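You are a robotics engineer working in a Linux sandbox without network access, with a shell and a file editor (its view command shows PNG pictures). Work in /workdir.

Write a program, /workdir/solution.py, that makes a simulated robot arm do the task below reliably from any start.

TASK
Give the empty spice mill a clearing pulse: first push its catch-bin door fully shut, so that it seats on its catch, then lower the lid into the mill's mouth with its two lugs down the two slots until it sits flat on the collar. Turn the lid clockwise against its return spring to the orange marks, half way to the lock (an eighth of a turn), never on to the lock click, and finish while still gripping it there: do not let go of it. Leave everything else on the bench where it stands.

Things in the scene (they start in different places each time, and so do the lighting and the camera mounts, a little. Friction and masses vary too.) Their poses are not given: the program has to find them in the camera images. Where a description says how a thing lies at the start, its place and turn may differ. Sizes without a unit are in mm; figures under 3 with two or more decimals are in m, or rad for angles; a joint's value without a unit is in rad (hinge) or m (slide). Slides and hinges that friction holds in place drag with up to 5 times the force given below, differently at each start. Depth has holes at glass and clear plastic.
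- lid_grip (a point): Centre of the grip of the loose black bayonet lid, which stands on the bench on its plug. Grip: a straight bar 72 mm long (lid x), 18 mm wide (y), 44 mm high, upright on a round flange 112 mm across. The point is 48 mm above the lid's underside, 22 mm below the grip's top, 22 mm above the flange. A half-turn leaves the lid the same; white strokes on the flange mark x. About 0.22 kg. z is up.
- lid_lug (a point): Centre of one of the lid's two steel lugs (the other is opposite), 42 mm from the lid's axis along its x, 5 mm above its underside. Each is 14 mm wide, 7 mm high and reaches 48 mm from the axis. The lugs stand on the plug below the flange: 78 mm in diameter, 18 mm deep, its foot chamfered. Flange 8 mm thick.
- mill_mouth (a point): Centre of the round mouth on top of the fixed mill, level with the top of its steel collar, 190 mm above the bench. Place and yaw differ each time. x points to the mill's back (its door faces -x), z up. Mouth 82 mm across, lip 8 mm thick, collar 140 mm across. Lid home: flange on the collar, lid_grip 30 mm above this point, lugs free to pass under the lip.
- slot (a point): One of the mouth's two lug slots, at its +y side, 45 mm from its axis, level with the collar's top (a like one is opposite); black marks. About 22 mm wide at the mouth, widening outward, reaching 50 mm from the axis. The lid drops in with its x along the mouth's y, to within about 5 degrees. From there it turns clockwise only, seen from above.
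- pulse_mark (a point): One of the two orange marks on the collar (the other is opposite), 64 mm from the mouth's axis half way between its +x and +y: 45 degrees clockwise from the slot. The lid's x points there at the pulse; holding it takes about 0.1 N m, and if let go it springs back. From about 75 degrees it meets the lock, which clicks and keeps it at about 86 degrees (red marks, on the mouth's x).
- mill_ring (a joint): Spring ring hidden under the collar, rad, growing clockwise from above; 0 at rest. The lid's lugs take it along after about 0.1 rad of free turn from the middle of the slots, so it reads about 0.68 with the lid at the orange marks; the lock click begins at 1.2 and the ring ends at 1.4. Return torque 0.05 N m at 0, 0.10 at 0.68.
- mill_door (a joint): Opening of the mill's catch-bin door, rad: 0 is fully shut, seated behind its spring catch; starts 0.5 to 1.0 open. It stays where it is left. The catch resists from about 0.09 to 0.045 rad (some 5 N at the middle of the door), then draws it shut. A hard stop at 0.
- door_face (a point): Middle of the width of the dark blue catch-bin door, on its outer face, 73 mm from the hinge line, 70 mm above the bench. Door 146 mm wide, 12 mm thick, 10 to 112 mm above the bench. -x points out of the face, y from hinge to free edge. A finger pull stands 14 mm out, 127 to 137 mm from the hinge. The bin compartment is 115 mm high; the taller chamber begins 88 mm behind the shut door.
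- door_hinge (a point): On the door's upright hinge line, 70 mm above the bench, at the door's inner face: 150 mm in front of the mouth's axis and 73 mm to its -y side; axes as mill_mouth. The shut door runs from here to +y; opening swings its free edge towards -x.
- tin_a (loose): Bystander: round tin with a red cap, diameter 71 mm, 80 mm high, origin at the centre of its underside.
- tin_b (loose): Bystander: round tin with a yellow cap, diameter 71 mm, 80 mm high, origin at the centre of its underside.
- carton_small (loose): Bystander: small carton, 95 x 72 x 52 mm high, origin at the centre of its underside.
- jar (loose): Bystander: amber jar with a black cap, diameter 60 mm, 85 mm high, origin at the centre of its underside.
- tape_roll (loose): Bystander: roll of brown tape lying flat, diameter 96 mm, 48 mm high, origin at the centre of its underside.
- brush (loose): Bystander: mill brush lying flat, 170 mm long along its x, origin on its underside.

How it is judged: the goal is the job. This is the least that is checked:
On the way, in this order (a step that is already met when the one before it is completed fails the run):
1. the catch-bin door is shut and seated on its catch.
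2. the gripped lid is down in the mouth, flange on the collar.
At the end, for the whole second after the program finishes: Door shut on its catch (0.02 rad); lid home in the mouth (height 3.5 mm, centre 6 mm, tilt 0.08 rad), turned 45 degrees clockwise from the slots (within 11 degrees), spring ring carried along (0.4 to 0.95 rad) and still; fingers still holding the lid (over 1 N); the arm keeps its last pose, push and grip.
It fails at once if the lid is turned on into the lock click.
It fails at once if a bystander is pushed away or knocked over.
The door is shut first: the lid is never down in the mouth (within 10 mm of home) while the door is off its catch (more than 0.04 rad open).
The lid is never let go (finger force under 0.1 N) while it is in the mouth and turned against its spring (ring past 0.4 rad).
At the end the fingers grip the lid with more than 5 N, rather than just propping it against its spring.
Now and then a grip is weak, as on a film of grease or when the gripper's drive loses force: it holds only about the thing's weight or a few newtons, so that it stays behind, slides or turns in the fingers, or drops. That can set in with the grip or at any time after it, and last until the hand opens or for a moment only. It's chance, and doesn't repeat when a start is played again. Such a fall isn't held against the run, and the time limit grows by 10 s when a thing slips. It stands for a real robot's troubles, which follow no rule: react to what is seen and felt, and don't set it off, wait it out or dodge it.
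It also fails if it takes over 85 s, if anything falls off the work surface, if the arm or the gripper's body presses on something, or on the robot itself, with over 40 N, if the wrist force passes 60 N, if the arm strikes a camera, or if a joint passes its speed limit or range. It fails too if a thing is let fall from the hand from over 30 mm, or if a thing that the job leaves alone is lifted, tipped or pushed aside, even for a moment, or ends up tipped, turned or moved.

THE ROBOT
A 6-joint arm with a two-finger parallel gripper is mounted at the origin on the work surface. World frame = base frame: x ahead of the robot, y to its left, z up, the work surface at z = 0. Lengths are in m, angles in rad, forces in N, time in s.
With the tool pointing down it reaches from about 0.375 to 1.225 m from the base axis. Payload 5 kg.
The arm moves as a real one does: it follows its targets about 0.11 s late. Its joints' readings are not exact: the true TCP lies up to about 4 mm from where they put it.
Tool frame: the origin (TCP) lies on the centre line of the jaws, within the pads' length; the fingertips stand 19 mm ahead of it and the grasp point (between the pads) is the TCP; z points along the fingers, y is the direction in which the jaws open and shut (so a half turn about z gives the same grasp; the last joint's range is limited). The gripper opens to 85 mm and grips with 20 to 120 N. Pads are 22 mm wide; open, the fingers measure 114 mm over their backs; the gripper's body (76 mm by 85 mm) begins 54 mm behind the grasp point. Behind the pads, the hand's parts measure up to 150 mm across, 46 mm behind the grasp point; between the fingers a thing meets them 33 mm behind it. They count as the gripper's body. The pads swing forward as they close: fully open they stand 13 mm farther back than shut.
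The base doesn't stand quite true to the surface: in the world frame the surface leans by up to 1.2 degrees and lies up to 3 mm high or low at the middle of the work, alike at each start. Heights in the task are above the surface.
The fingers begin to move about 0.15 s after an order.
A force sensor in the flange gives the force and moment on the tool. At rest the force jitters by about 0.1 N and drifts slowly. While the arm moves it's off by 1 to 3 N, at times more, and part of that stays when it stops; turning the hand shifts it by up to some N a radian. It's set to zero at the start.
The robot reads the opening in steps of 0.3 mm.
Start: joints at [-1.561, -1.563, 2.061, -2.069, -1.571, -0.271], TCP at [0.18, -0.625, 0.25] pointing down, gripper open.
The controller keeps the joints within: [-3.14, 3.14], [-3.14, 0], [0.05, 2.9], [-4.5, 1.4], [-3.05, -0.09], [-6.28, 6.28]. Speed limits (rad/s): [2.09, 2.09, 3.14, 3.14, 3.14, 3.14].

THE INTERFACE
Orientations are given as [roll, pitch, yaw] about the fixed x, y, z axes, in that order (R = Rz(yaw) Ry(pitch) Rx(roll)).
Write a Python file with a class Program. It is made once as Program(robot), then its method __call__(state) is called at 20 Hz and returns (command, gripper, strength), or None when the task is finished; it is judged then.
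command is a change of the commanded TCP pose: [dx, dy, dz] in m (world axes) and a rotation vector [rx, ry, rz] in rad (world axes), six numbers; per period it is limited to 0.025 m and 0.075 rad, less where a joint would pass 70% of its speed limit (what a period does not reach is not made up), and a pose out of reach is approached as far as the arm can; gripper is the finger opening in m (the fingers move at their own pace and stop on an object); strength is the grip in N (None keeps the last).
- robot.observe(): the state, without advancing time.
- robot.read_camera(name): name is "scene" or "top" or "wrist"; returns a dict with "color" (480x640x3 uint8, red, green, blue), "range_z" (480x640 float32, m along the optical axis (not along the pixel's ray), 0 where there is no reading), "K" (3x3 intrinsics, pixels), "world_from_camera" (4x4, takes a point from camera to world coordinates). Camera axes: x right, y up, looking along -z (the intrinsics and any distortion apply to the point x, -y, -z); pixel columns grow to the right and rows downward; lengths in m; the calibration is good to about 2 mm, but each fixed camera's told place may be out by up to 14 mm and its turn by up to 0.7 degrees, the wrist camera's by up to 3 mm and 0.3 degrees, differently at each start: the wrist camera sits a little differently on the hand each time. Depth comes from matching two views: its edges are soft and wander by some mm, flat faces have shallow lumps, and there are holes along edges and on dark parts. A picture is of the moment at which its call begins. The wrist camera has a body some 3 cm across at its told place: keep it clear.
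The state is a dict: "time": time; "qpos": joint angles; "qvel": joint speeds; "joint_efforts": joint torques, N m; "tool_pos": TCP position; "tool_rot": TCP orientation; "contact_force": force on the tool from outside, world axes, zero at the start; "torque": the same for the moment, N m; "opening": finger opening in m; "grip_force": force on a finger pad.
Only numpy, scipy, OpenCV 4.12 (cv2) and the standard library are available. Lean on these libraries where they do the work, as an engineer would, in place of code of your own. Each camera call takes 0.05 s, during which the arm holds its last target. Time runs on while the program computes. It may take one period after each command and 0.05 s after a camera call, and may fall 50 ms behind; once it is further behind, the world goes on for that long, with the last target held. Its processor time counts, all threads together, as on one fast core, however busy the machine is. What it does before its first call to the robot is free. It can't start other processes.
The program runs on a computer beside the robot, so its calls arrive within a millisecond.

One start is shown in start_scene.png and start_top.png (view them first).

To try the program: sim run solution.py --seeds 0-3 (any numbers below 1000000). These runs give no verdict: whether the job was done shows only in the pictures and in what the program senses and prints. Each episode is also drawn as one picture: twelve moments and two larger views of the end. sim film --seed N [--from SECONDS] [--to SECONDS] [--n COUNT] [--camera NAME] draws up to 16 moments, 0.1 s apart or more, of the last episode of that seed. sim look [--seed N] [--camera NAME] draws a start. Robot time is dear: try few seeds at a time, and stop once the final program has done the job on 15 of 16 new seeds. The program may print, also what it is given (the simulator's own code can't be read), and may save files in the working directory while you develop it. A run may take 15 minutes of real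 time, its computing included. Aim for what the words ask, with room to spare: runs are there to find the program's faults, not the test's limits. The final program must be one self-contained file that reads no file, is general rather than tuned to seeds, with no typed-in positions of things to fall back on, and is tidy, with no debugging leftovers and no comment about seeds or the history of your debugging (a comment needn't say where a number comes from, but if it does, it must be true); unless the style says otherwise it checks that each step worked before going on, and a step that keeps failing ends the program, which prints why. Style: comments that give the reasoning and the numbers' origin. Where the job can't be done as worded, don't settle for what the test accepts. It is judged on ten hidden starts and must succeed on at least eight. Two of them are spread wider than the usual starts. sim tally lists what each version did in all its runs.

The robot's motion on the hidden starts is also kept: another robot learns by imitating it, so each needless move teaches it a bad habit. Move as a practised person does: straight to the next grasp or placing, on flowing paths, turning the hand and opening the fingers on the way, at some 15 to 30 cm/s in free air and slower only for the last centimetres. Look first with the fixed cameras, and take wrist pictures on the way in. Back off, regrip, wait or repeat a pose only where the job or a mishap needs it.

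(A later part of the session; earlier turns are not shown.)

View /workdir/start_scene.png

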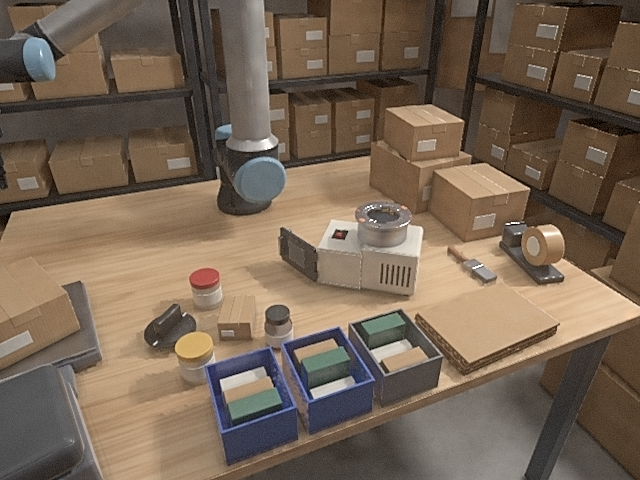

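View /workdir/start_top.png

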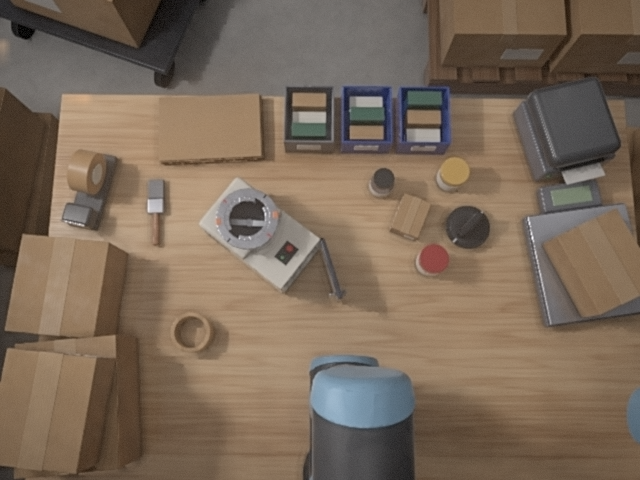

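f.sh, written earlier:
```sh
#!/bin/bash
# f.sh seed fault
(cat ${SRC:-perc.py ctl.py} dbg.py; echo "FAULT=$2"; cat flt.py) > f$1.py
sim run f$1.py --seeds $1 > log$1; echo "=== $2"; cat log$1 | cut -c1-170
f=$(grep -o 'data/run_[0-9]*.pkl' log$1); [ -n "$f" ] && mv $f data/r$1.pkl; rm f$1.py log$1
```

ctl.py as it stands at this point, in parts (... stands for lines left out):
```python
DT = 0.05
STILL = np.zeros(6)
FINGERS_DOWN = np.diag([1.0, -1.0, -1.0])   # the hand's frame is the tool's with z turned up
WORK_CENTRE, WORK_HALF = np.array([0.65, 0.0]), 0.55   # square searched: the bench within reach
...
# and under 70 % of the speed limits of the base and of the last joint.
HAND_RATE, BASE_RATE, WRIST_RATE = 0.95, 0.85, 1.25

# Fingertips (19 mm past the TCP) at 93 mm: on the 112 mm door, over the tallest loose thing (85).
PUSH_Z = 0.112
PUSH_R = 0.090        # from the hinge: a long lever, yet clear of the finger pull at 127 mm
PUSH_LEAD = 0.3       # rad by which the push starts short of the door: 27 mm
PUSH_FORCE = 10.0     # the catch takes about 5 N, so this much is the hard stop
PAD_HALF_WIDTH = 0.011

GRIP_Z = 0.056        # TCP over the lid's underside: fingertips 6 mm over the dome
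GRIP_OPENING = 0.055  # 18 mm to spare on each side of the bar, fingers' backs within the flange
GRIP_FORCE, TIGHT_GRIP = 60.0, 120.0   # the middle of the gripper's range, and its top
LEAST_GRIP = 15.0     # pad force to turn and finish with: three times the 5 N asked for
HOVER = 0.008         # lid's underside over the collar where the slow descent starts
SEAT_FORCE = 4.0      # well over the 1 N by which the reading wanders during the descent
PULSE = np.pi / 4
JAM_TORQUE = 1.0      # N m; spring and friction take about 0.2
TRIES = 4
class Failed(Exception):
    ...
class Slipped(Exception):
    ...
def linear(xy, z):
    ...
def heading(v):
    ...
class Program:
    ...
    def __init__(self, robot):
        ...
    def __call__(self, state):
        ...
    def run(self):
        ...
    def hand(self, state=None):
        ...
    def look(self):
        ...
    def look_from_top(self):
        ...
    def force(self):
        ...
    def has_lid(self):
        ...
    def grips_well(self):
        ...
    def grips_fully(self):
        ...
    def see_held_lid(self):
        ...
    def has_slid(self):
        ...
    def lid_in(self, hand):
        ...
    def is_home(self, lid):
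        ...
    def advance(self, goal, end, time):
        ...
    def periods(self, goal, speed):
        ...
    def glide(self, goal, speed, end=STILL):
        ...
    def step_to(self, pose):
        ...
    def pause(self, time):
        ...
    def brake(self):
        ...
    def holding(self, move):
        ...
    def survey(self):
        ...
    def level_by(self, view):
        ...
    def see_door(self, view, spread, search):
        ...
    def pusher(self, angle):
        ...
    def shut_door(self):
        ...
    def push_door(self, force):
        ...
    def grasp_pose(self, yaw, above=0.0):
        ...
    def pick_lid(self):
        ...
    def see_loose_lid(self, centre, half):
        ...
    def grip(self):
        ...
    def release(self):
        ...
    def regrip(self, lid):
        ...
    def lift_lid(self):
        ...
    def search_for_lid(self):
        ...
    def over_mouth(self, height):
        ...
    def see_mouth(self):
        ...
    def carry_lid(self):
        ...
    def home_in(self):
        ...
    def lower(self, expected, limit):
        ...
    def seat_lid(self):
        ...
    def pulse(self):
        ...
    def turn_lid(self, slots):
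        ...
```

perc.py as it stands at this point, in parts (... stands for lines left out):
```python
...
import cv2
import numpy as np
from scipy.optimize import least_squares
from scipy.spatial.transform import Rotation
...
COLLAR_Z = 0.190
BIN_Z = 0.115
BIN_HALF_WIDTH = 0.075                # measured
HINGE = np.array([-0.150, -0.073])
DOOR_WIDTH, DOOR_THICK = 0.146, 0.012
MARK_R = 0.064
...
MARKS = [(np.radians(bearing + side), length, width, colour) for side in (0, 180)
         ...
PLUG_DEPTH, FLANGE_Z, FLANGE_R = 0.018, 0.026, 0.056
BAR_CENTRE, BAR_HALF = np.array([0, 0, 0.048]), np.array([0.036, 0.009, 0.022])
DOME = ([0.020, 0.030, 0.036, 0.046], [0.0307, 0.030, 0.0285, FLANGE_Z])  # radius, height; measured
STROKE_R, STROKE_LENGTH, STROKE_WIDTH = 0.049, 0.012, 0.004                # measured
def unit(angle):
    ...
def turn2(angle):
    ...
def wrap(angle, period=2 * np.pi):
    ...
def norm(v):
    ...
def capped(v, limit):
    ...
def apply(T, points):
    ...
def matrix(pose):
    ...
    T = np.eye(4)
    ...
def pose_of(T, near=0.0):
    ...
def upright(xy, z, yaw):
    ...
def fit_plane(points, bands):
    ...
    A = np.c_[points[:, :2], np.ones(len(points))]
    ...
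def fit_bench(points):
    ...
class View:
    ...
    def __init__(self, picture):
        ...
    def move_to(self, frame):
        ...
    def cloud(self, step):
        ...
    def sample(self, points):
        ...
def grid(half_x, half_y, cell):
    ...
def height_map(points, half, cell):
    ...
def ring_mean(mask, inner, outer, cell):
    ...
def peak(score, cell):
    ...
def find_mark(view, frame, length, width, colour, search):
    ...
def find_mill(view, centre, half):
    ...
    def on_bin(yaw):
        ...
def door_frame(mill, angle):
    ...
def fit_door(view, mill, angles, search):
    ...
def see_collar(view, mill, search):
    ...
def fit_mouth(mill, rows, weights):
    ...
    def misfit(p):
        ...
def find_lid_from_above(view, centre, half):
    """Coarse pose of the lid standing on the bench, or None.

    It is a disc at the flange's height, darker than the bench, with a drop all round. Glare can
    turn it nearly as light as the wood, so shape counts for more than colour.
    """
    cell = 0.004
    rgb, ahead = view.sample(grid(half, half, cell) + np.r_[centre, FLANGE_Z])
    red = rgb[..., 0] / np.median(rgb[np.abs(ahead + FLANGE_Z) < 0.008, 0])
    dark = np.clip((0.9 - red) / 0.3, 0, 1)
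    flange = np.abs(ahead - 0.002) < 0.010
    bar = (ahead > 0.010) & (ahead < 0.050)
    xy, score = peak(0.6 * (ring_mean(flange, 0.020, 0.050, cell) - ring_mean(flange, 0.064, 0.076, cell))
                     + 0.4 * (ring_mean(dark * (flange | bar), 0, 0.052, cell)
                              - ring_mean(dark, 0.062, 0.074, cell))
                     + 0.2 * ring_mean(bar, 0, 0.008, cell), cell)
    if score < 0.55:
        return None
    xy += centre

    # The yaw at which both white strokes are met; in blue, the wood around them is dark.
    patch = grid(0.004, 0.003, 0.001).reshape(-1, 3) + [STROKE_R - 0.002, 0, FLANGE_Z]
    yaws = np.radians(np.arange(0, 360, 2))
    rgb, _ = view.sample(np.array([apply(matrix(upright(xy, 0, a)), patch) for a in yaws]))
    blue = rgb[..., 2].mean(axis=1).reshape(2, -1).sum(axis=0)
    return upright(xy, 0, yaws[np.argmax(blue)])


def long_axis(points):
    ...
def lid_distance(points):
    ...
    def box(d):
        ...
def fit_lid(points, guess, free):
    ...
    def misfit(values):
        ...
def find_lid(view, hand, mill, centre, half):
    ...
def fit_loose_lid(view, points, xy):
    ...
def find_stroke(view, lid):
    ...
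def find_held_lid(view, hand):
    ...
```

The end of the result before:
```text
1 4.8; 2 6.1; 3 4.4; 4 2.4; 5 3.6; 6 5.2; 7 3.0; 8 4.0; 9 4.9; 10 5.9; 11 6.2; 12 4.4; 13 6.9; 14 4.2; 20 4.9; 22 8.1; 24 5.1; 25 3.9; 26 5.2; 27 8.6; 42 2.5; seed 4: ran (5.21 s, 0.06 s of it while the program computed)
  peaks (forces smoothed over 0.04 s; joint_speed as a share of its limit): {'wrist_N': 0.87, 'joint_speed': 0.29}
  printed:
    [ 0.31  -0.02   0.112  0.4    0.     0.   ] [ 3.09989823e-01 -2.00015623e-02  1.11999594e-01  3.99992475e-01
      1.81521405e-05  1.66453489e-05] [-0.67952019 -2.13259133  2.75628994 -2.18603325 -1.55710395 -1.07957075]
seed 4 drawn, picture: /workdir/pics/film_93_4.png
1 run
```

```bash
cd /workdir; sed -i 's/^PUSH_FORCE = 10.0     # the catch takes about 5 N, so this much is the hard stop/PUSH_FORCE = 12.0     # the catch takes about 5 N and the sensor errs by 3: more is the hard stop/' ctl.py; cat perc.py ctl.py > solution.py; awk 'length>100{print FILENAME": "FNR": "length}' solution.py; sed -n '/^# -* the job/,$p' solution.py
```

```text
solution.py: 304: 106
solution.py: 700: 101
solution.py: 846: 101
solution.py: 853: 104
solution.py: 854: 101
# ---------------------------------------------------------------- the job

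DT = 0.05
STILL = np.zeros(6)
FINGERS_DOWN = np.diag([1.0, -1.0, -1.0])   # the hand's frame is the tool's with z turned up
WORK_CENTRE, WORK_HALF = np.array([0.65, 0.0]), 0.55   # square searched: the bench within reach
# Mean rad/s. A glide peaks at 1.5 times these: under the 0.075 rad a period allowed to the hand,
# and under 70 % of the speed limits of the base and of the last joint.
HAND_RATE, BASE_RATE, WRIST_RATE = 0.95, 0.85, 1.25

# Fingertips (19 mm past the TCP) at 93 mm: on the 112 mm door, over the tallest loose thing (85).
PUSH_Z = 0.112
PUSH_R = 0.090        # from the hinge: a long lever, yet clear of the finger pull at 127 mm
PUSH_LEAD = 0.3       # rad by which the push starts short of the door: 27 mm
PUSH_FORCE = 12.0     # the catch takes about 5 N and the sensor errs by 3: more is the hard stop
PAD_HALF_WIDTH = 0.011

GRIP_Z = 0.056        # TCP over the lid's underside: fingertips 6 mm over the dome
GRIP_OPENING = 0.055  # 18 mm to spare on each side of the bar, fingers' backs within the flange
GRIP_FORCE, TIGHT_GRIP = 60.0, 120.0   # the middle of the gripper's range, and its top
LEAST_GRIP = 15.0     # pad force to turn and finish with: three times the 5 N asked for

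HOVER = 0.008         # lid's underside over the collar where the slow descent starts
SEAT_FORCE = 4.0      # well over the 1 N by which the reading wanders during the descent
PULSE = np.pi / 4
JAM_TORQUE = 1.0      # N m; spring and friction take about 0.2
TRIES = 4


class Failed(Exception):
    """A step keeps failing: the job ends."""


class Slipped(Exception):
    """The lid is no longer in the hand, and has to be found and picked up again."""


def linear(xy, z):
    """An offset or rate of a pose, with no turn in it."""
    return np.r_[xy, z, 0.0, 0.0, 0.0]


def heading(v):
    return v / max(norm(v), 1e-9)


class Program:
    """The job is a generator that yields once a period, having set pose, opening and strength."""

    def __init__(self, robot):
        self.robot = robot
        self.state = None
        self.bench = np.eye(4)      # world from bench frame
        self.sent = None            # commanded hand frame so far, in the world
        self.pose = None            # hand pose wanted now, and its rate of change
        self.rate = STILL
        self.opening, self.strength = 0.0, GRIP_FORCE   # the door is pushed with shut fingers
        self.mill = None            # pose of the mouth
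        self.door = None            # angle of the door
        self.lid = None             # pose of the lid where it last stood
        self.held = None            # pose of the lid in the hand
        self.sightings = []         # (row from see_collar, hand pose it was seen from)
        self.job = self.run()

    def __call__(self, state):
        self.state = state
        try:
            next(self.job)
        except StopIteration:
            return None
        except Failed as reason:
            print("Stopped:", reason)
            return None
        # Steps stay inside the controller's limits, so that their sum is the commanded pose.
        target = self.bench @ matrix(self.pose)
        step = capped(target[:3, 3] - self.sent[:3, 3], 0.024)
        twist = Rotation.from_matrix(target[:3, :3] @ self.sent[:3, :3].T).as_rotvec()
        twist = capped(twist, 0.074)
        self.sent[:3, 3] += step
        self.sent[:3, :3] = Rotation.from_rotvec(twist).as_matrix() @ self.sent[:3, :3]
        return np.r_[step, twist], self.opening, self.strength

    def run(self):
        self.survey()
        yield from self.shut_door()
        for _ in range(TRIES):
            try:
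                yield from self.pick_lid()
                if not self.is_home(self.lid):      # a dropped lid may have fallen into place
                    yield from self.lift_lid()
                    yield from self.carry_lid()
                    yield from self.seat_lid()
                yield from self.pulse()
                print("Door shut; lid held at the orange marks.")
                return
            except Slipped as reason:
                print("Picking the lid up again:", reason)
                yield from self.search_for_lid()
        raise Failed("the lid keeps slipping")

    # ------------------------------------------------------------ senses

    def hand(self, state=None):
        """Where the hand is, as a matrix; it trails the commanded pose by over 0.1 s."""
        state = state or self.state
        T = np.eye(4)
        T[:3, :3] = Rotation.from_euler("xyz", state["tool_rot"]).as_matrix() @ FINGERS_DOWN
        T[:3, 3] = state["tool_pos"]
        return np.linalg.inv(self.bench) @ T

    def look(self):
        """A wrist picture and the hand's frame at that moment."""
        hand = self.hand(self.robot.observe())
        view = View(self.robot.read_camera("wrist"))
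        view.move_to(self.bench)
        return view, hand

    def look_from_top(self):
        """The top camera's picture, levelled by the bench as it sees it, and that bench frame."""
        view = View(self.robot.read_camera("top"))
        points = view.cloud(4)[0]
        bench = fit_bench(points[norm(points[:, :2] - WORK_CENTRE) < 0.4])
        view.move_to(bench)
        return view, bench

    def force(self):
        """Turning the hand shifts this reading by many N: only changes in one move mean much."""
        return self.state["contact_force"]

    def has_lid(self):
        return self.state["opening"] > 0.012        # the bar is 18 mm wide

    def grips_well(self):
        """The pads press on the bar and lie flat on it: 6 degrees askew, it reads 2 mm wider."""
        return self.state["grip_force"] > LEAST_GRIP and 0.015 < self.state["opening"] < 0.020

    def grips_fully(self):
        """A sound grip reads within a few N of the force ordered; one that gives way sags."""
        return self.grips_well() and self.state["grip_force"] > 0.75 * self.strength

    def see_held_lid(self):
        """Measure the lid in the hand anew; returns the picture and the hand's frame."""
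        view, hand = self.look()
        held = find_held_lid(view, hand)
        if held is not None:                        # a lost lid is told by the opening
            if abs(held[5]) < 0.025:                # so little pitch is only lumps in the depth
                held[5] = 0.0
            self.held = held
        return view, hand

    def has_slid(self):
        return abs(self.held[2] + GRIP_Z) > 0.005 or abs(self.held[5]) > 0.05

    def lid_in(self, hand):
        return pose_of(hand @ matrix(self.held))

    def is_home(self, lid):
        """Flange on the collar, as near as the camera can tell; a caught lug is 16 mm higher."""
        gap = lid[2] + PLUG_DEPTH - self.mill[2]
        return -0.005 < gap < 0.0025 and norm(lid[:2] - self.mill[:2]) < 0.010

    # ------------------------------------------------------------ motion

    def advance(self, goal, end, time):
        """One period along the cubic that reaches the goal at rate `end` in the given time."""
        mean = (goal - self.pose) / time
        a = (3 * mean - 2 * self.rate - end) / time
        b = (self.rate + end - 2 * mean) / time ** 2
        self.pose = self.pose + (self.rate + (a + b * DT) * DT) * DT
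        self.rate = self.rate + (2 * a + 3 * b * DT) * DT

    def periods(self, goal, speed):
        gap = goal - self.pose
        swing = wrap(np.arctan2(goal[1], goal[0]) - np.arctan2(self.pose[1], self.pose[0]))
        time = max(norm(gap[:3]) / speed, norm(gap[3:]) / HAND_RATE, abs(swing) / BASE_RATE,
                   abs(gap[3] - swing) / WRIST_RATE, 0.25)
        return int(np.ceil(time / DT))

    def glide(self, goal, speed, end=STILL):
        """Move to the goal at a mean speed. Each glide takes up the last one's final rate."""
        for left in range(self.periods(goal, speed), 0, -1):
            self.advance(goal, end, left * DT)
            yield

    def step_to(self, pose):
        self.pose, self.rate = pose, (pose - self.pose) / DT
        yield

    def pause(self, time):
        self.rate = STILL
        for _ in range(round(time / DT)):
            yield

    def brake(self):
        yield from self.glide(self.pose + 0.12 * self.rate, 1.0)

    def holding(self, move):
        """Run a move while the lid stays between the fingers; tighten a grip that gives way."""
        for _ in move:
            yield
            if not self.has_lid():
                raise Slipped("it left the fingers")
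            if self.has_slid() or not self.grips_fully():
                self.strength = TIGHT_GRIP

    # ------------------------------------------------------------ the door

    def survey(self):
        self.sent = self.hand()
        top, self.bench = self.look_from_top()
        self.pose = pose_of(self.hand())
        mill = find_mill(top, WORK_CENTRE, WORK_HALF)
        self.lid = find_lid_from_above(top, WORK_CENTRE, WORK_HALF)
        if mill is None or self.lid is None:
            raise Failed("the top camera does not show both mill and lid")
        self.mill, self.door = mill

    def level_by(self, view):
        """Take the bench frame from a wrist picture, which shares the arm's own errors."""
        change = fit_bench(view.cloud(6)[0])
        view.move_to(change)
        self.bench = self.bench @ change
        self.pose = pose_of(np.linalg.inv(change) @ matrix(self.pose), near=self.pose[3])

    def see_door(self, view, spread, search):
        angles = np.arange(max(self.door - spread, 0), self.door + spread, 0.02)
        mill, door, seen = fit_door(view, self.mill, angles, search)
        if seen > 0.35:
            self.mill, self.door = mill, door
        return seen > 0.35

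    def pusher(self, angle):
        """Hand pose with the pads' edges on the door at this angle, camera towards the mill."""
        spot = np.array([-DOOR_THICK - PAD_HALF_WIDTH, PUSH_R, PUSH_Z])
        return upright(apply(door_frame(self.mill, angle), spot)[:2], PUSH_Z, self.mill[3])

    def shut_door(self):
        # Swoop in from the start's height, with a look at the door while still well over it.
        start = self.pusher(self.door + PUSH_LEAD)
        way = heading(start[:2] - self.pose[:2])
        yield from self.glide(start + linear(-0.03 * way, 0.085), 0.23, linear(0.09 * way, -0.11))
        view, _ = self.look()
        self.level_by(view)
        coarse = self.mill
        if not self.see_door(view, 0.16, 0.044):
            yield from self.glide(start + linear(0.03 * way, 0.130), 0.15)
            if not self.see_door(self.look()[0], 0.4, 0.060):
                raise Failed("the wrist camera does not find the door")
        self.lid[:2] += self.mill[:2] - coarse[:2]      # the top camera is as far out there

        for attempt in range(TRIES):                    # harder each time, for a stiff catch
            stopped = yield from self.push_door(PUSH_FORCE + 4.0 * attempt)
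            # Draw back and up, already bearing towards the lid, and look at the door on the way.
            back = -unit(self.mill[3])
            onward = back + heading(self.lid[:2] - self.pose[:2])
            yield from self.glide(self.pose + linear(0.035 * back, 0.018), 0.10,
                                  linear(0.06 * onward, 0.05))
            self.door = 0.0
            # A door that is not on its catch stands at least 0.045 rad open.
            if self.see_door(self.look()[0], 0.4, 0.014) and self.door < 0.045 and stopped:
                return
        raise Failed("the door does not seat on its catch")

    def push_door(self, force):
        """Follow the door's arc until it stops the fingers; says whether it did."""
        angle = self.door + PUSH_LEAD
        yield from self.glide(self.pusher(angle), 0.12, linear(0.09 * unit(self.mill[3] + angle), 0))
        free, looked = self.force(), False
        while angle > -0.12:                            # 11 mm past the expected stop
            if (free - self.force())[:2] @ unit(self.mill[3]) > force:
                self.pose, self.rate = pose_of(self.hand(), near=self.pose[3]), STILL
                return True
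            if angle < 0.25 and not looked:
                # The bin's front is in view by now, which tells best where the stop will be.
                looked, self.door = True, min(self.door, angle + 0.1)
                self.see_door(self.look()[0], 0.2, 0.014)
                offset = self.pose[:2] - self.pusher(angle)[:2]
                angle -= offset @ unit(self.mill[3] + angle) / PUSH_R
            # The stop is stiff (some 25 N/mm) and the arm late: creep over the last millimetres.
            speed = np.clip(4.0 * angle * PUSH_R, 0.012, 0.11)
            step = self.pusher(angle - speed * DT / PUSH_R) - self.pusher(angle)
            angle -= speed * DT / PUSH_R
            yield from self.step_to(self.pose + step)
        return False

    # ------------------------------------------------------------ fetching the lid

    def grasp_pose(self, yaw, above=0.0):
        """Hand on the lid's axis; of the two yaws that fit the bar, the nearer to the one given."""
        pose = pose_of(matrix(self.lid) @ matrix(upright([0, 0], GRIP_Z + above, 0)))
        pose[3] = yaw + wrap(pose[3] - yaw, np.pi)
        return pose

    def pick_lid(self):
        self.opening = GRIP_OPENING
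        yaw = (self.pose[3] + self.mill[3] + np.pi / 2) / 2     # half way round to the slots
        x, y = away = self.lid[:2] - self.mill[:2]
        if norm(away) < 0.17 and self.lid[2] < BIN_Z + 0.03:
            yaw += wrap(np.arctan2(y, x) - yaw)         # dropped beside the collar: camera outwards
        over = self.grasp_pose(yaw, above=0.095)        # the whole lid shows between the fingers
        gap = over - self.pose
        if gap[2] < -0.05 and norm(gap[:2]) > 0.03:
            # From a search's height: across first, since the mill may stand in between.
            level = np.r_[over[:2], self.pose[2] - 0.02, over[3:]]
            yield from self.glide(level, 0.20, linear([0, 0], -0.10))
            gap = over - self.pose
        if norm(gap[:3]) > 0.03 or abs(gap[3]) > 0.2:
            lead = capped(0.2 * gap[:2], 0.012)         # round the corner into the descent
            yield from self.glide(over - linear(lead, 0), 0.20, linear(4 * lead, -0.10))
        if not self.see_loose_lid(self.lid[:2], 0.04):
            raise Slipped("it is not where it was expected")
        yield from self.glide(self.grasp_pose(over[3]), 0.12)
        yield from self.grip()

    def see_loose_lid(self, centre, half):
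        lid = find_lid(*self.look(), self.mill, centre, half)
        if lid is not None:
            if norm(lid[4:]) < 0.03:                    # standing flat, but for depth noise
                lid[4:] = 0
            self.lid = lid
        return lid is not None

    def grip(self):
        """Close on the bar; a grip that comes out weak is opened and made again."""
        for attempt in range(TRIES):
            self.opening, self.strength = 0.0, GRIP_FORCE
            for _ in range(round(0.8 / DT)):            # closing takes about 0.45 s
                yield from self.pause(DT)
                if not self.has_lid():
                    raise Slipped("the fingers closed on nothing")
                if self.grips_fully() or (attempt > 0 and self.grips_well()):
                    self.held = upright([0, 0], -GRIP_Z, 0)
                    return
            yield from self.release()
        raise Failed("the fingers get no firm grip on the lid")

    def release(self):
        self.opening = GRIP_OPENING
        for _ in range(round(1.0 / DT)):
            yield from self.pause(DT)
            if self.state["opening"] > 0.035:
                return

    def regrip(self, lid):
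        """Take a fresh grip on the lid, which rests on something at the given pose."""
        print("Renewing a weak or slipped grip.")
        self.lid = lid
        yield from self.release()
        yield from self.glide(self.grasp_pose(self.pose[3]), 0.08)
        yield from self.grip()

    def lift_lid(self):
        # Straight up until past the bystanders' tops; beside the mill, until past its collar.
        distance = norm(self.lid[:2] - self.mill[:2])
        clear = np.interp(distance, [0.24, 0.32], [self.mill[2] + 0.025, 0.090])
        rise = max(clear - self.lid[2], 0.035)
        onward = np.interp(distance, [0.24, 0.32], [0.03, 0.22])
        for _ in range(TRIES):
            rest = self.pose
            yield from self.holding(self.glide(rest + linear([0, 0], rise), 0.15,
                                               linear([0, 0], onward)))
            self.see_held_lid()
            if self.grips_fully() and not self.has_slid():
                return
            # The grip may not last the trip: put the lid back while its place is still below.
            yield from self.holding(self.brake())
            self.see_held_lid()
            down = rest.copy()
            down[2] -= self.held[2] + GRIP_Z
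            yield from self.holding(self.glide(down + linear([0, 0], 0.008), 0.15,
                                               linear([0, 0], -0.02)))
            yield from self.holding(self.lower(down[2], down[2] - 0.003))
            yield from self.regrip(self.lid)
        raise Failed("the lid keeps slipping as it is lifted")

    def search_for_lid(self):
        """Find a lost lid: under the hand, else from higher up, else with the top camera."""
        spot = self.hand()[:2, 3]
        self.opening = GRIP_OPENING
        yield from self.brake()
        yield from self.release()
        if self.see_loose_lid(spot, 0.12):
            return
        yield from self.glide(upright(self.pose[:2], 0.36, self.pose[3]), 0.20)
        if self.see_loose_lid(spot, 0.25):
            return
        lid = find_lid_from_above(self.look_from_top()[0], WORK_CENTRE, WORK_HALF)
        if lid is not None and norm(lid[:2] - spot) < 0.45:
            yield from self.glide(upright(lid[:2], 0.32, self.pose[3]), 0.20)
            if self.see_loose_lid(lid[:2], 0.08):
                return
        raise Failed("the lid is out of sight, or no longer stands grip up")

    # ------------------------------------------------------------ the mouth

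    def over_mouth(self, height):
        """Hand pose that holds the lugs over the slots, the lid's underside at this height over
        the collar.

        Lid and mouth are measured by one camera at one hand yaw, so its mount's error cancels.
        """
        lid = upright(self.mill[:2], self.mill[2] + height, self.mill[3] + np.pi / 2)
        return pose_of(matrix(lid) @ np.linalg.inv(matrix(self.held)), near=lid[3])

    def see_mouth(self):
        """Measure lid and mouth in one picture. Sightings from near this pose count the most."""
        view, hand = self.see_held_lid()
        here = pose_of(hand)
        search = 0.004 if len(self.sightings) > 2 else 0.010
        self.sightings += [(row, here) for row in see_collar(view, self.mill, search)]
        if self.sightings:
            rows, places = map(np.array, zip(*self.sightings))
            away = norm(places[:, :3] - here[:3]) / 0.05 + np.abs(wrap(places[:, 3] - here[3])) / 0.1
            self.mill = fit_mouth(self.mill, rows, 1 / (1 + away))

    def carry_lid(self):
        # Come in with the camera leading, so that it sees the collar past the flange's rim, and
        # 40 mm high, more than the lid can slide and still be held.
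        if norm(self.mill[:2] - self.pose[:2]) > 0.16:
            way = heading(heading(self.mill[:2] - self.pose[:2]) + 0.5 * unit(self.mill[3] + np.pi / 2))
            yield from self.holding(self.glide(self.over_mouth(0.040) - linear(0.075 * way, 0), 0.23,
                                               linear(0.15 * way, 0)))
        else:
            yield from self.holding(self.glide(self.over_mouth(0.030), 0.15))
        yield from self.holding(self.home_in())

    def home_in(self):
        """Glide to just over the mouth, re-aiming by a picture every quarter of a second."""
        for left in range(max(self.periods(self.over_mouth(HOVER), 0.095), 9), 0, -1):
            if left % 5 == 4:
                self.see_mouth()
            self.advance(self.over_mouth(HOVER), linear([0, 0], -0.02), left * DT)
            yield

    def lower(self, expected, limit):
        """Go straight down until the lid rests on something, or the hand reaches the limit."""
        free = self.force()[2]
        while self.pose[2] > limit and self.force()[2] - free < SEAT_FORCE:
            # At 2 cm/s even a surprise stays near 30 N; the expected contact is met slower.
            speed = 0.02 if self.pose[2] > expected + 0.001 else 0.006
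            yield from self.step_to(self.pose - linear([0, 0], speed * DT))
        # Take back the lead that the command has over the arm, leaving a light push.
        self.pose = np.r_[self.pose[:2], self.hand()[2, 3], self.pose[3:]]
        yield from self.pause(DT)

    def seat_lid(self):
        # If a fresh look doesn't get it in, feel around by the plug's 2 mm of play.
        nudges = [(0, 0), (0, 0), (0.002, 0), (-0.002, 0), (0, 0.002), (0, -0.002)]
        for attempt, nudge in enumerate(nudges):
            if attempt:
                yield from self.holding(self.glide(self.over_mouth(HOVER), 0.06))
                self.see_mouth()
                yield from self.holding(self.glide(self.over_mouth(0.004) + linear(nudge, 0), 0.02,
                                                   linear([0, 0], -0.02)))
            home = self.over_mouth(-PLUG_DEPTH)[2]
            yield from self.holding(self.lower(home, home - 0.003))
            _, hand = self.see_held_lid()
            if self.is_home(self.lid_in(hand)):
                return
        raise Failed("the lid does not go down into the mouth")

    def pulse(self):
        for attempt in range(TRIES):
            # The lid may only be let go here, at the slots, where the spring is slack.
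            if attempt or self.has_slid() or not self.grips_fully():
                lid = self.lid_in(self.hand())
                lid[2:] = self.mill[2] - PLUG_DEPTH, self.mill[3] + np.pi / 2, 0, 0
                yield from self.regrip(lid)
            slots = self.pose
            if (yield from self.turn_lid(slots)):
                return
            yield from self.glide(slots, 0.1)
            yield from self.pause(0.15)
        raise Failed("the lid cannot be turned to the orange marks and held there")

    def turn_lid(self, slots):
        """Turn an eighth from the slots and check the result; gives up at once on trouble.

        The grip is on the lid's axis, so only the yaw changes. The lock is 30 degrees farther.
        """
        goal = slots.copy()
        goal[3] += wrap(self.mill[3] + np.pi / 2 - PULSE - slots[3], np.pi)
        free = self.state["torque"][2]
        for move in (self.glide(goal, 0.1), self.pause(0.25)):
            for _ in move:
                yield
                if not self.grips_well() or abs(self.state["torque"][2] - free) > JAM_TORQUE:
                    self.rate = STILL
                    return False
        view, hand = self.see_held_lid()
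        # The white stroke should point at the orange mark: 5 mm aside is 6 degrees. If glare
        # hides it, pads that lie flat on the bar have shown that it came round with the hand.
        wanted = upright(self.mill[:2], self.mill[2] - PLUG_DEPTH, goal[3])
        stroke = find_stroke(view, matrix(wanted))
        on_mark = stroke is None or abs(stroke[1]) < 0.005
        self.state = self.robot.observe()
        return on_mark and self.is_home(self.lid_in(hand)) and self.grips_well()
```

```bash
cd /workdir; python3 - <<'E'
def rep(s,a,b):
    assert s.count(a)==1,a
    return s.replace(a,b)
s=open('solution.py').read()
s=rep(s,"# the middle of the gripper's range, and its top","# firm to start with; the gripper's most if it gives way")
s=rep(s,"spring and friction take about 0.2","spring and friction take 0.1 to 0.3")
s=rep(s,"linear(0.035 * back, 0.018)","linear(0.035 * back, 0.024)")
s=rep(s,'''        for left in range(max(self.periods(self.over_mouth(HOVER), 0.095), 9), 0, -1):
''','''        free = self.force()[2]
        for left in range(max(self.periods(self.over_mouth(HOVER), 0.095), 9), 0, -1):
            if self.force()[2] - free > 2 * SEAT_FORCE:     # it slid down between two pictures
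                self.pose = pose_of(self.hand(), near=self.pose[3]) + linear([0, 0], 0.003)
                yield from self.pause(0.25)
                return
''')
s=rep(s,"re-aiming by a picture every quarter of a second","re-aiming by a picture every fifth period")
s=rep(s,'''        yield from self.glide(self.pusher(angle), 0.12, linear(0.09 * unit(self.mill[3] + angle), 0))
''','''        along = linear(0.09 * unit(self.mill[3] + angle), 0)
        yield from self.glide(self.pusher(angle), 0.12, along)
''')
s=rep(s,'''            away = norm(places[:, :3] - here[:3]) / 0.05 + np.abs(wrap(places[:, 3] - here[3])) / 0.1
            self.mill = fit_mouth(self.mill, rows, 1 / (1 + away))
''','''            moved, turned = norm(places[:, :3] - here[:3]), np.abs(wrap(places[:, 3] - here[3]))
            self.mill = fit_mouth(self.mill, rows, 1 / (1 + moved / 0.05 + turned / 0.1))
''')
s=rep(s,'''        if norm(self.mill[:2] - self.pose[:2]) > 0.16:
            way = heading(heading(self.mill[:2] - self.pose[:2]) + 0.5 * unit(self.mill[3] + np.pi / 2))
            yield from self.holding(self.glide(self.over_mouth(0.040) - linear(0.075 * way, 0), 0.23,
                                               linear(0.15 * way, 0)))
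''','''        trip = self.mill[:2] - self.pose[:2]
        if norm(trip) > 0.16:
            way = heading(heading(trip) + 0.5 * unit(self.mill[3] + np.pi / 2))
            short = self.over_mouth(0.040) - linear(0.075 * way, 0)
            yield from self.holding(self.glide(short, 0.23, linear(0.15 * way, 0)))
''')
s=rep(s,'''    xy, score = peak(0.6 * (ring_mean(flange, 0.020, 0.050, cell) - ring_mean(flange, 0.064, 0.076, cell))
                     + 0.4 * (ring_mean(dark * (flange | bar), 0, 0.052, cell)
                              - ring_mean(dark, 0.062, 0.074, cell))
                     + 0.2 * ring_mean(bar, 0, 0.008, cell), cell)
''','''    shape = ring_mean(flange, 0.020, 0.050, cell) - ring_mean(flange, 0.064, 0.076, cell)
    shade = ring_mean(dark * (flange | bar), 0, 0.052, cell) - ring_mean(dark, 0.062, 0.074, cell)
    xy, score = peak(0.6 * shape + 0.4 * shade + 0.2 * ring_mean(bar, 0, 0.008, cell), cell)
''')
s=rep(s,'''    def see_door(self, view, spread, search):
''','''    def see_door(self, view, spread, search):
        """Refine door and mill, within an angle and a distance; false if too little shows."""
''')
s=rep(s,'''    def regrip(self, lid):
        """Take a fresh grip on the lid, which rests on something at the given pose."""
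        print("Renewing a weak or slipped grip.")''','''    def regrip(self, lid):
        """Take a fresh grip on the lid, which rests on something at the given pose."""
        print("Renewing the grip on the lid.")''')
open('solution.py','w').write(s)
E
awk 'length>100{print FNR": "$0}' solution.py; export SRC=solution.py; ./f.sh 28 "('weak','lift_lid',.3,50)" >o1 & ./f.sh 29 "('drop','carry_lid',.9,.4)" >o2 & ./f.sh 30 "('drop','pulse',.0,.0)" >/dev/null & wait; cat o[12] | grep -v ' door \|data/run\|1 run\|printed'; sed -n '1,420p' solution.py | sed -n '150,330p'
```

```text
=== ('weak','lift_lid',.3,50)
seed 28: ran (24.62 s, 0.07 s of it while the program computed)
  peaks (forces smoothed over 0.04 s; joint_speed as a share of its limit): {'wrist_N': 30.07, 'joint_speed': 0.43}
      8.47 lid True [ 0.524 -0.317  0.003  1.77   0.     0.   ] [-4.643 -0.535]
      10.37 held [ -0.431   0.422 -55.729   0.   ] lid-mill [ -84.547 -605.18  -122.334] 0 g 4
      10.67 held [ -0.418   0.422 -55.789   0.   ] lid-mill [ -84.332 -605.349  -79.224] 0 g 4
    Renewing the grip on the lid.
      13.67 held [ -0.443   0.613 -55.695   0.   ] lid-mill [ -84.72  -605.237 -122.282] 0 g 23
      13.97 held [ -0.495   0.614 -55.555   0.   ] lid-mill [ -84.505 -605.461  -78.983] 0 g 23
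    Renewing the grip on the lid.
      16.97 held [ -0.126   0.646 -55.803   0.   ] lid-mill [ -84.82  -604.926 -122.395] 0 g 59
      19.67 held [ -0.109   0.625 -55.793   0.   ] lid-mill [  9.468 -60.688  38.766] 0 g 59
      19.97 held [ -0.08    0.622 -55.741   0.   ] lid-mill [  7.652 -29.039  31.488] 4 g 59
      20.27 held [ -0.131   0.626 -55.768   0.   ] lid-mill [ 2.938 -9.135 19.37 ] 7 g 59
      22.12 held [  0.073   0.71  -55.951   0.   ] lid-mill [ -0.07    0.091 -18.387] 9 g 60
      23.27 held [ -0.2     0.677 -55.793   0.   ] lid-mill [ -0.031   0.355 -17.976] 9 g 59
    Door shut; lid held at the orange marks.
seed 28 drawn, picture: /workdir/pics/film_94_28.png
=== ('drop','carry_lid',.9,.4)
seed 29: ran (22.41 s, 0.06 s of it while the program computed)
  peaks (forces smoothed over 0.04 s; joint_speed as a share of its limit): {'wrist_N': 28.45, 'joint_speed': 0.43}
      8.11 lid True [ 0.412 -0.346  0.003  1.776  0.     0.   ] [ 1.61  -1.765]
      10.01 held [ -0.065  -0.916 -55.472   0.   ] lid-mill [-137.914 -601.268 -122.074] 0 g 59
    Picking the lid up again: it left the fingers
      12.16 lid True [ 0.493 -0.152  0.001  1.82   0.     0.   ] [ 80.946 193.473]
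      13.81 lid True [ 0.496 -0.152  0.002  1.835  0.     0.   ] [2.358 0.572]
      15.71 held [ -0.064  -0.831 -55.54    0.   ] lid-mill [ -54.701 -407.219 -122.259] 0 g 59
      17.56 held [  0.085  -0.865 -55.698   0.   ] lid-mill [ 11.569 -60.216  38.545] 0 g 59
      17.86 held [  0.153  -0.857 -55.752   0.   ] lid-mill [  5.511 -31.006  31.308] 3 g 59
      18.16 held [  0.062  -0.853 -55.685   0.   ] lid-mill [ 1.776 -9.803 19.318] 6 g 59
      19.91 held [ -0.008  -0.744 -55.733   0.   ] lid-mill [  0.028  -0.143 -17.773] 8 g 60
      21.06 held [ -0.199  -0.676 -55.711   0.   ] lid-mill [  0.066  -0.921 -17.745] 8 g 60
    Door shut; lid held at the orange marks.
seed 29 drawn, picture: /workdir/pics/film_95_29.png
def peak(score, cell):
    """Place of a map's maximum, from the map's centre and between cells, and its value."""
    ij = np.unravel_index(np.argmax(score), score.shape)
    place = np.array(ij) - (np.array(score.shape) - 1) / 2
    for axis, line in enumerate((score[:, ij[1]], score[ij[0]])):
        if 0 < ij[axis] < len(line) - 1:
            a, b, c = line[ij[axis] - 1:ij[axis] + 2]
            place[axis] += 0.5 * (c - a) / max(2 * b - a - c, 1e-9)
    return place * cell, float(score[ij])


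def find_mark(view, frame, length, width, colour, search):
    """Centre of a painted mark expected at the frame's origin, lying along its x, or None.

    Marks run out to their part's rim, beyond which the background is unknown, so the template
    holds only the inner end and the two sides. Colour edges are sharp where depth edges wander.
    """
    cell, border = 0.0004, 0.004
    half_x, half_y = (length + border) / 2 - 0.001, width / 2 + border
    back = np.array([border / 2 + 0.001, 0, 0])
    p = grid(half_x, half_y, cell) - back
    edge = np.minimum(p[..., 0] + length / 2, width / 2 - np.abs(p[..., 1]))
    template = np.float32(np.clip(0.5 + edge / (2 * cell), 0, 1))
    rgb, _ = view.sample(apply(frame, grid(half_x + search, half_y + search, cell) - back))
    image = {"warm": rgb[..., 0] - rgb[..., 1], "black": -rgb[..., 1], "white": rgb[..., 1]}[colour]
    shift, score = peak(cv2.matchTemplate(image, template, cv2.TM_CCOEFF_NORMED), cell)
    shift = np.r_[shift, 0]
    # The whole template has to lie on the part's face: not hidden, not outside the picture.
    _, ahead = view.sample(apply(frame, p + shift))
    if score < 0.8 or np.mean(np.abs(ahead) < 0.004) < 0.85:
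        return None
    return apply(frame, shift)


# ---------------------------------------------------------------- the mill

def find_mill(view, centre, half):
    """Coarse pose of the mouth and angle of the door, from above; None if there is no mill."""
    points, cell = view.cloud(1)[0], 0.004
    # The collar is the only ring at its height with nothing as high inside or around it.
    high = np.abs(height_map(points - np.r_[centre, 0], half, cell) - COLLAR_Z) < 0.025
    xy, score = peak(ring_mean(high, 0.044, 0.068, cell) - ring_mean(high, 0, 0.032, cell)
                     - ring_mean(high, 0.080, 0.100, cell), cell)
    if score < 0.5:
        return None
    xy += centre

    # The flat top of the bin lies on the mouth's -x side.
    top = points[np.abs(points[:, 2] - BIN_Z) < 0.010, :2] - xy
    top = top[(norm(top) > 0.09) & (norm(top) < 0.17)]

    def on_bin(yaw):
        x, y = (top @ turn2(yaw)).T
        return (x > HINGE[0]) & (x < -0.09) & (np.abs(y) < BIN_HALF_WIDTH)

    yaw = max(np.radians(np.arange(-180, 180, 2)), key=lambda a: on_bin(a).sum())

    # The two orange marks sharpen both place and yaw, unless glare hides one of them.
    spots = []
    for bearing in (yaw + np.pi / 4, yaw + 5 * np.pi / 4):
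        patch = apply(matrix(upright(xy + MARK_R * unit(bearing), COLLAR_Z, bearing)),
                      grid(0.009, 0.016, 0.001))
        rgb, _ = view.sample(patch)
        warmth = rgb[..., 0] - rgb[..., 1]
        weight = np.maximum(warmth - 0.6 * warmth.max(), 1e-9)
        spots.append(np.average(patch[..., :2].reshape(-1, 2), axis=0, weights=weight.ravel()))
    across = spots[0] - spots[1]
    if abs(norm(across) - 2 * MARK_R) < 0.004:
        xy, yaw = np.mean(spots, axis=0), np.arctan2(across[1], across[0]) - np.pi / 4
    mill = upright(xy, COLLAR_Z, yaw)

    # The door is too thin for this camera's depth: find the angle at which its slab looks
    # neither warm like the bench nor light like the mill.
    slab = grid(0.042, 0.042, 0.006).reshape(-1, 3)[:, [2, 0, 1]] + [-DOOR_THICK / 2, 0.082, 0.070]
    angles = np.arange(0, 1.5, 0.02)
    rgb, _ = view.sample(np.array([apply(door_frame(mill, a), slab) for a in angles]))
    share = ((rgb[..., 2] > 0.9 * rgb[..., 0]) & (rgb.max(axis=-1) < 140)).mean(axis=1)
    return mill, angles[share >= 0.9 * share.max()].mean()


def door_frame(mill, angle):
    """Frame on the bench under the hinge: y along the door, -x out of its face."""
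    return matrix(upright(mill[:2] + turn2(mill[3]) @ HINGE, 0, mill[3] + angle))


def fit_door(view, mill, angles, search):
    """Mill pose, door angle and share of the door seen, from a wrist picture.

    The tops of door (112 mm) and bin (115 mm) are matched as one outline: it should cover the
    places at that height where a surface is seen, and none that the camera sees through.
    """
    cell, half = 0.002, 0.160
    level = grid(half + search, half + search, cell) + [0, 0, BIN_Z - 0.002]
    _, ahead = view.sample(apply(door_frame(mill, 0), level))
    solid = np.abs(ahead) < 0.010
    # Blurring keeps the grid's steps from outweighing the few cells at the door's free end.
    image = cv2.GaussianBlur(np.float32(solid) - np.float32(ahead < -0.020), (0, 0), 1.0)
    xy = grid(half, half, cell)[..., :2]
    bin_top = (np.abs(xy - [0.030, -HINGE[1]]) < [0.030, BIN_HALF_WIDTH]).all(axis=-1)
    fits = []
    for angle in angles:
        x, y = np.moveaxis(xy @ turn2(angle), -1, 0)
        door = (x <= 0) & (x >= -DOOR_THICK) & (y > 0) & (y < DOOR_WIDTH)
        match = cv2.matchTemplate(image, np.float32(door | bin_top), cv2.TM_CCORR)
        fits.append((*peak(match, cell), angle, door))
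    shift, _, angle, door = max(fits, key=lambda fit: fit[1])
    i, j = np.round((shift + search) / cell).astype(int)
    seen = np.mean(solid[i:i + len(door), j:j + len(door)][door])
    return upright(mill[:2] + turn2(mill[3]) @ shift, mill[2], mill[3]), angle, seen


def see_collar(view, mill, search):
    """The collar's marks in a wrist picture, as rows (x, y, z as seen, x, y on the mill)."""
    points = view.cloud(3)[0]
    r = norm(points[:, :2] - mill[:2])
    face = points[(r > 0.045) & (r < 0.066) & (np.abs(points[:, 2] - mill[2]) < 0.008), 2]
    if len(face) < 100:
        return []
    rows = []
    for bearing, length, width, colour in MARKS:
        a = mill[3] + bearing
        frame = matrix(upright(mill[:2] + MARK_R * unit(a), np.median(face), a))
        spot = find_mark(view, frame, length, width, colour, search)
        if spot is not None:
            rows.append(np.r_[spot, MARK_R * unit(bearing)])
    return rows


def fit_mouth(mill, rows, weights):
    """Pose of the mouth from sightings of its marks."""
    # The coarse yaw is good to about 1 degree, a mark to about 0.4 mm: the weak pull towards
    # it only counts while a single mark has been seen.
    def misfit(p):
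        error = rows[:, 3:] @ turn2(p[2]).T + p[:2] - rows[:, :2]
        return np.r_[(error * weights[:, None]).ravel(), 0.02 * (p[2] - mill[3])]

    p = least_squares(misfit, np.r_[mill[:2], mill[3]], loss="soft_l1", f_scale=0.0005).x
    return upright(p[:2], np.average(rows[:, 2], weights=weights ** 2), p[2])


# ---------------------------------------------------------------- the lid

def find_lid_from_above(view, centre, half):
    """Coarse pose of the lid standing on the bench, or None.

    It is a disc at the flange's height, darker than the bench, with a drop all round. Glare can
    turn it nearly as light as the wood, so shape counts for more than colour.
    """
    cell = 0.004
    rgb, ahead = view.sample(grid(half, half, cell) + np.r_[centre, FLANGE_Z])
    red = rgb[..., 0] / np.median(rgb[np.abs(ahead + FLANGE_Z) < 0.008, 0])
    dark = np.clip((0.9 - red) / 0.3, 0, 1)
    flange = np.abs(ahead - 0.002) < 0.010
    bar = (ahead > 0.010) & (ahead < 0.050)
    shape = ring_mean(flange, 0.020, 0.050, cell) - ring_mean(flange, 0.064, 0.076, cell)
    shade = ring_mean(dark * (flange | bar), 0, 0.052, cell) - ring_mean(dark, 0.062, 0.074, cell)
    xy, score = peak(0.6 * shape + 0.4 * shade + 0.2 * ring_mean(bar, 0, 0.008, cell), cell)
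    if score < 0.55:
        return None
    xy += centre

    # The yaw at which both white strokes are met; in blue, the wood around them is dark.
    patch = grid(0.004, 0.003, 0.001).reshape(-1, 3) + [STROKE_R - 0.002, 0, FLANGE_Z]
    yaws = np.radians(np.arange(0, 360, 2))
    rgb, _ = view.sample(np.array([apply(matrix(upright(xy, 0, a)), patch) for a in yaws]))
    blue = rgb[..., 2].mean(axis=1).reshape(2, -1).sum(axis=0)
    return upright(xy, 0, yaws[np.argmax(blue)])


def long_axis(points):
    x, y = np.linalg.eigh(np.cov(points[:, :2].T))[1][:, -1]
    return np.arctan2(y, x)


def lid_distance(points):
    """Signed distance to the lid's bar and flange, for points in the lid's frame."""
    def box(d):
        return norm(np.maximum(d, 0)) + np.minimum(d.max(axis=1), 0)

    r, z = norm(points[:, :2]), points[:, 2]
    flange = box(np.c_[r - FLANGE_R, np.maximum(z - np.interp(r, *DOME), PLUG_DEPTH - z)])
```

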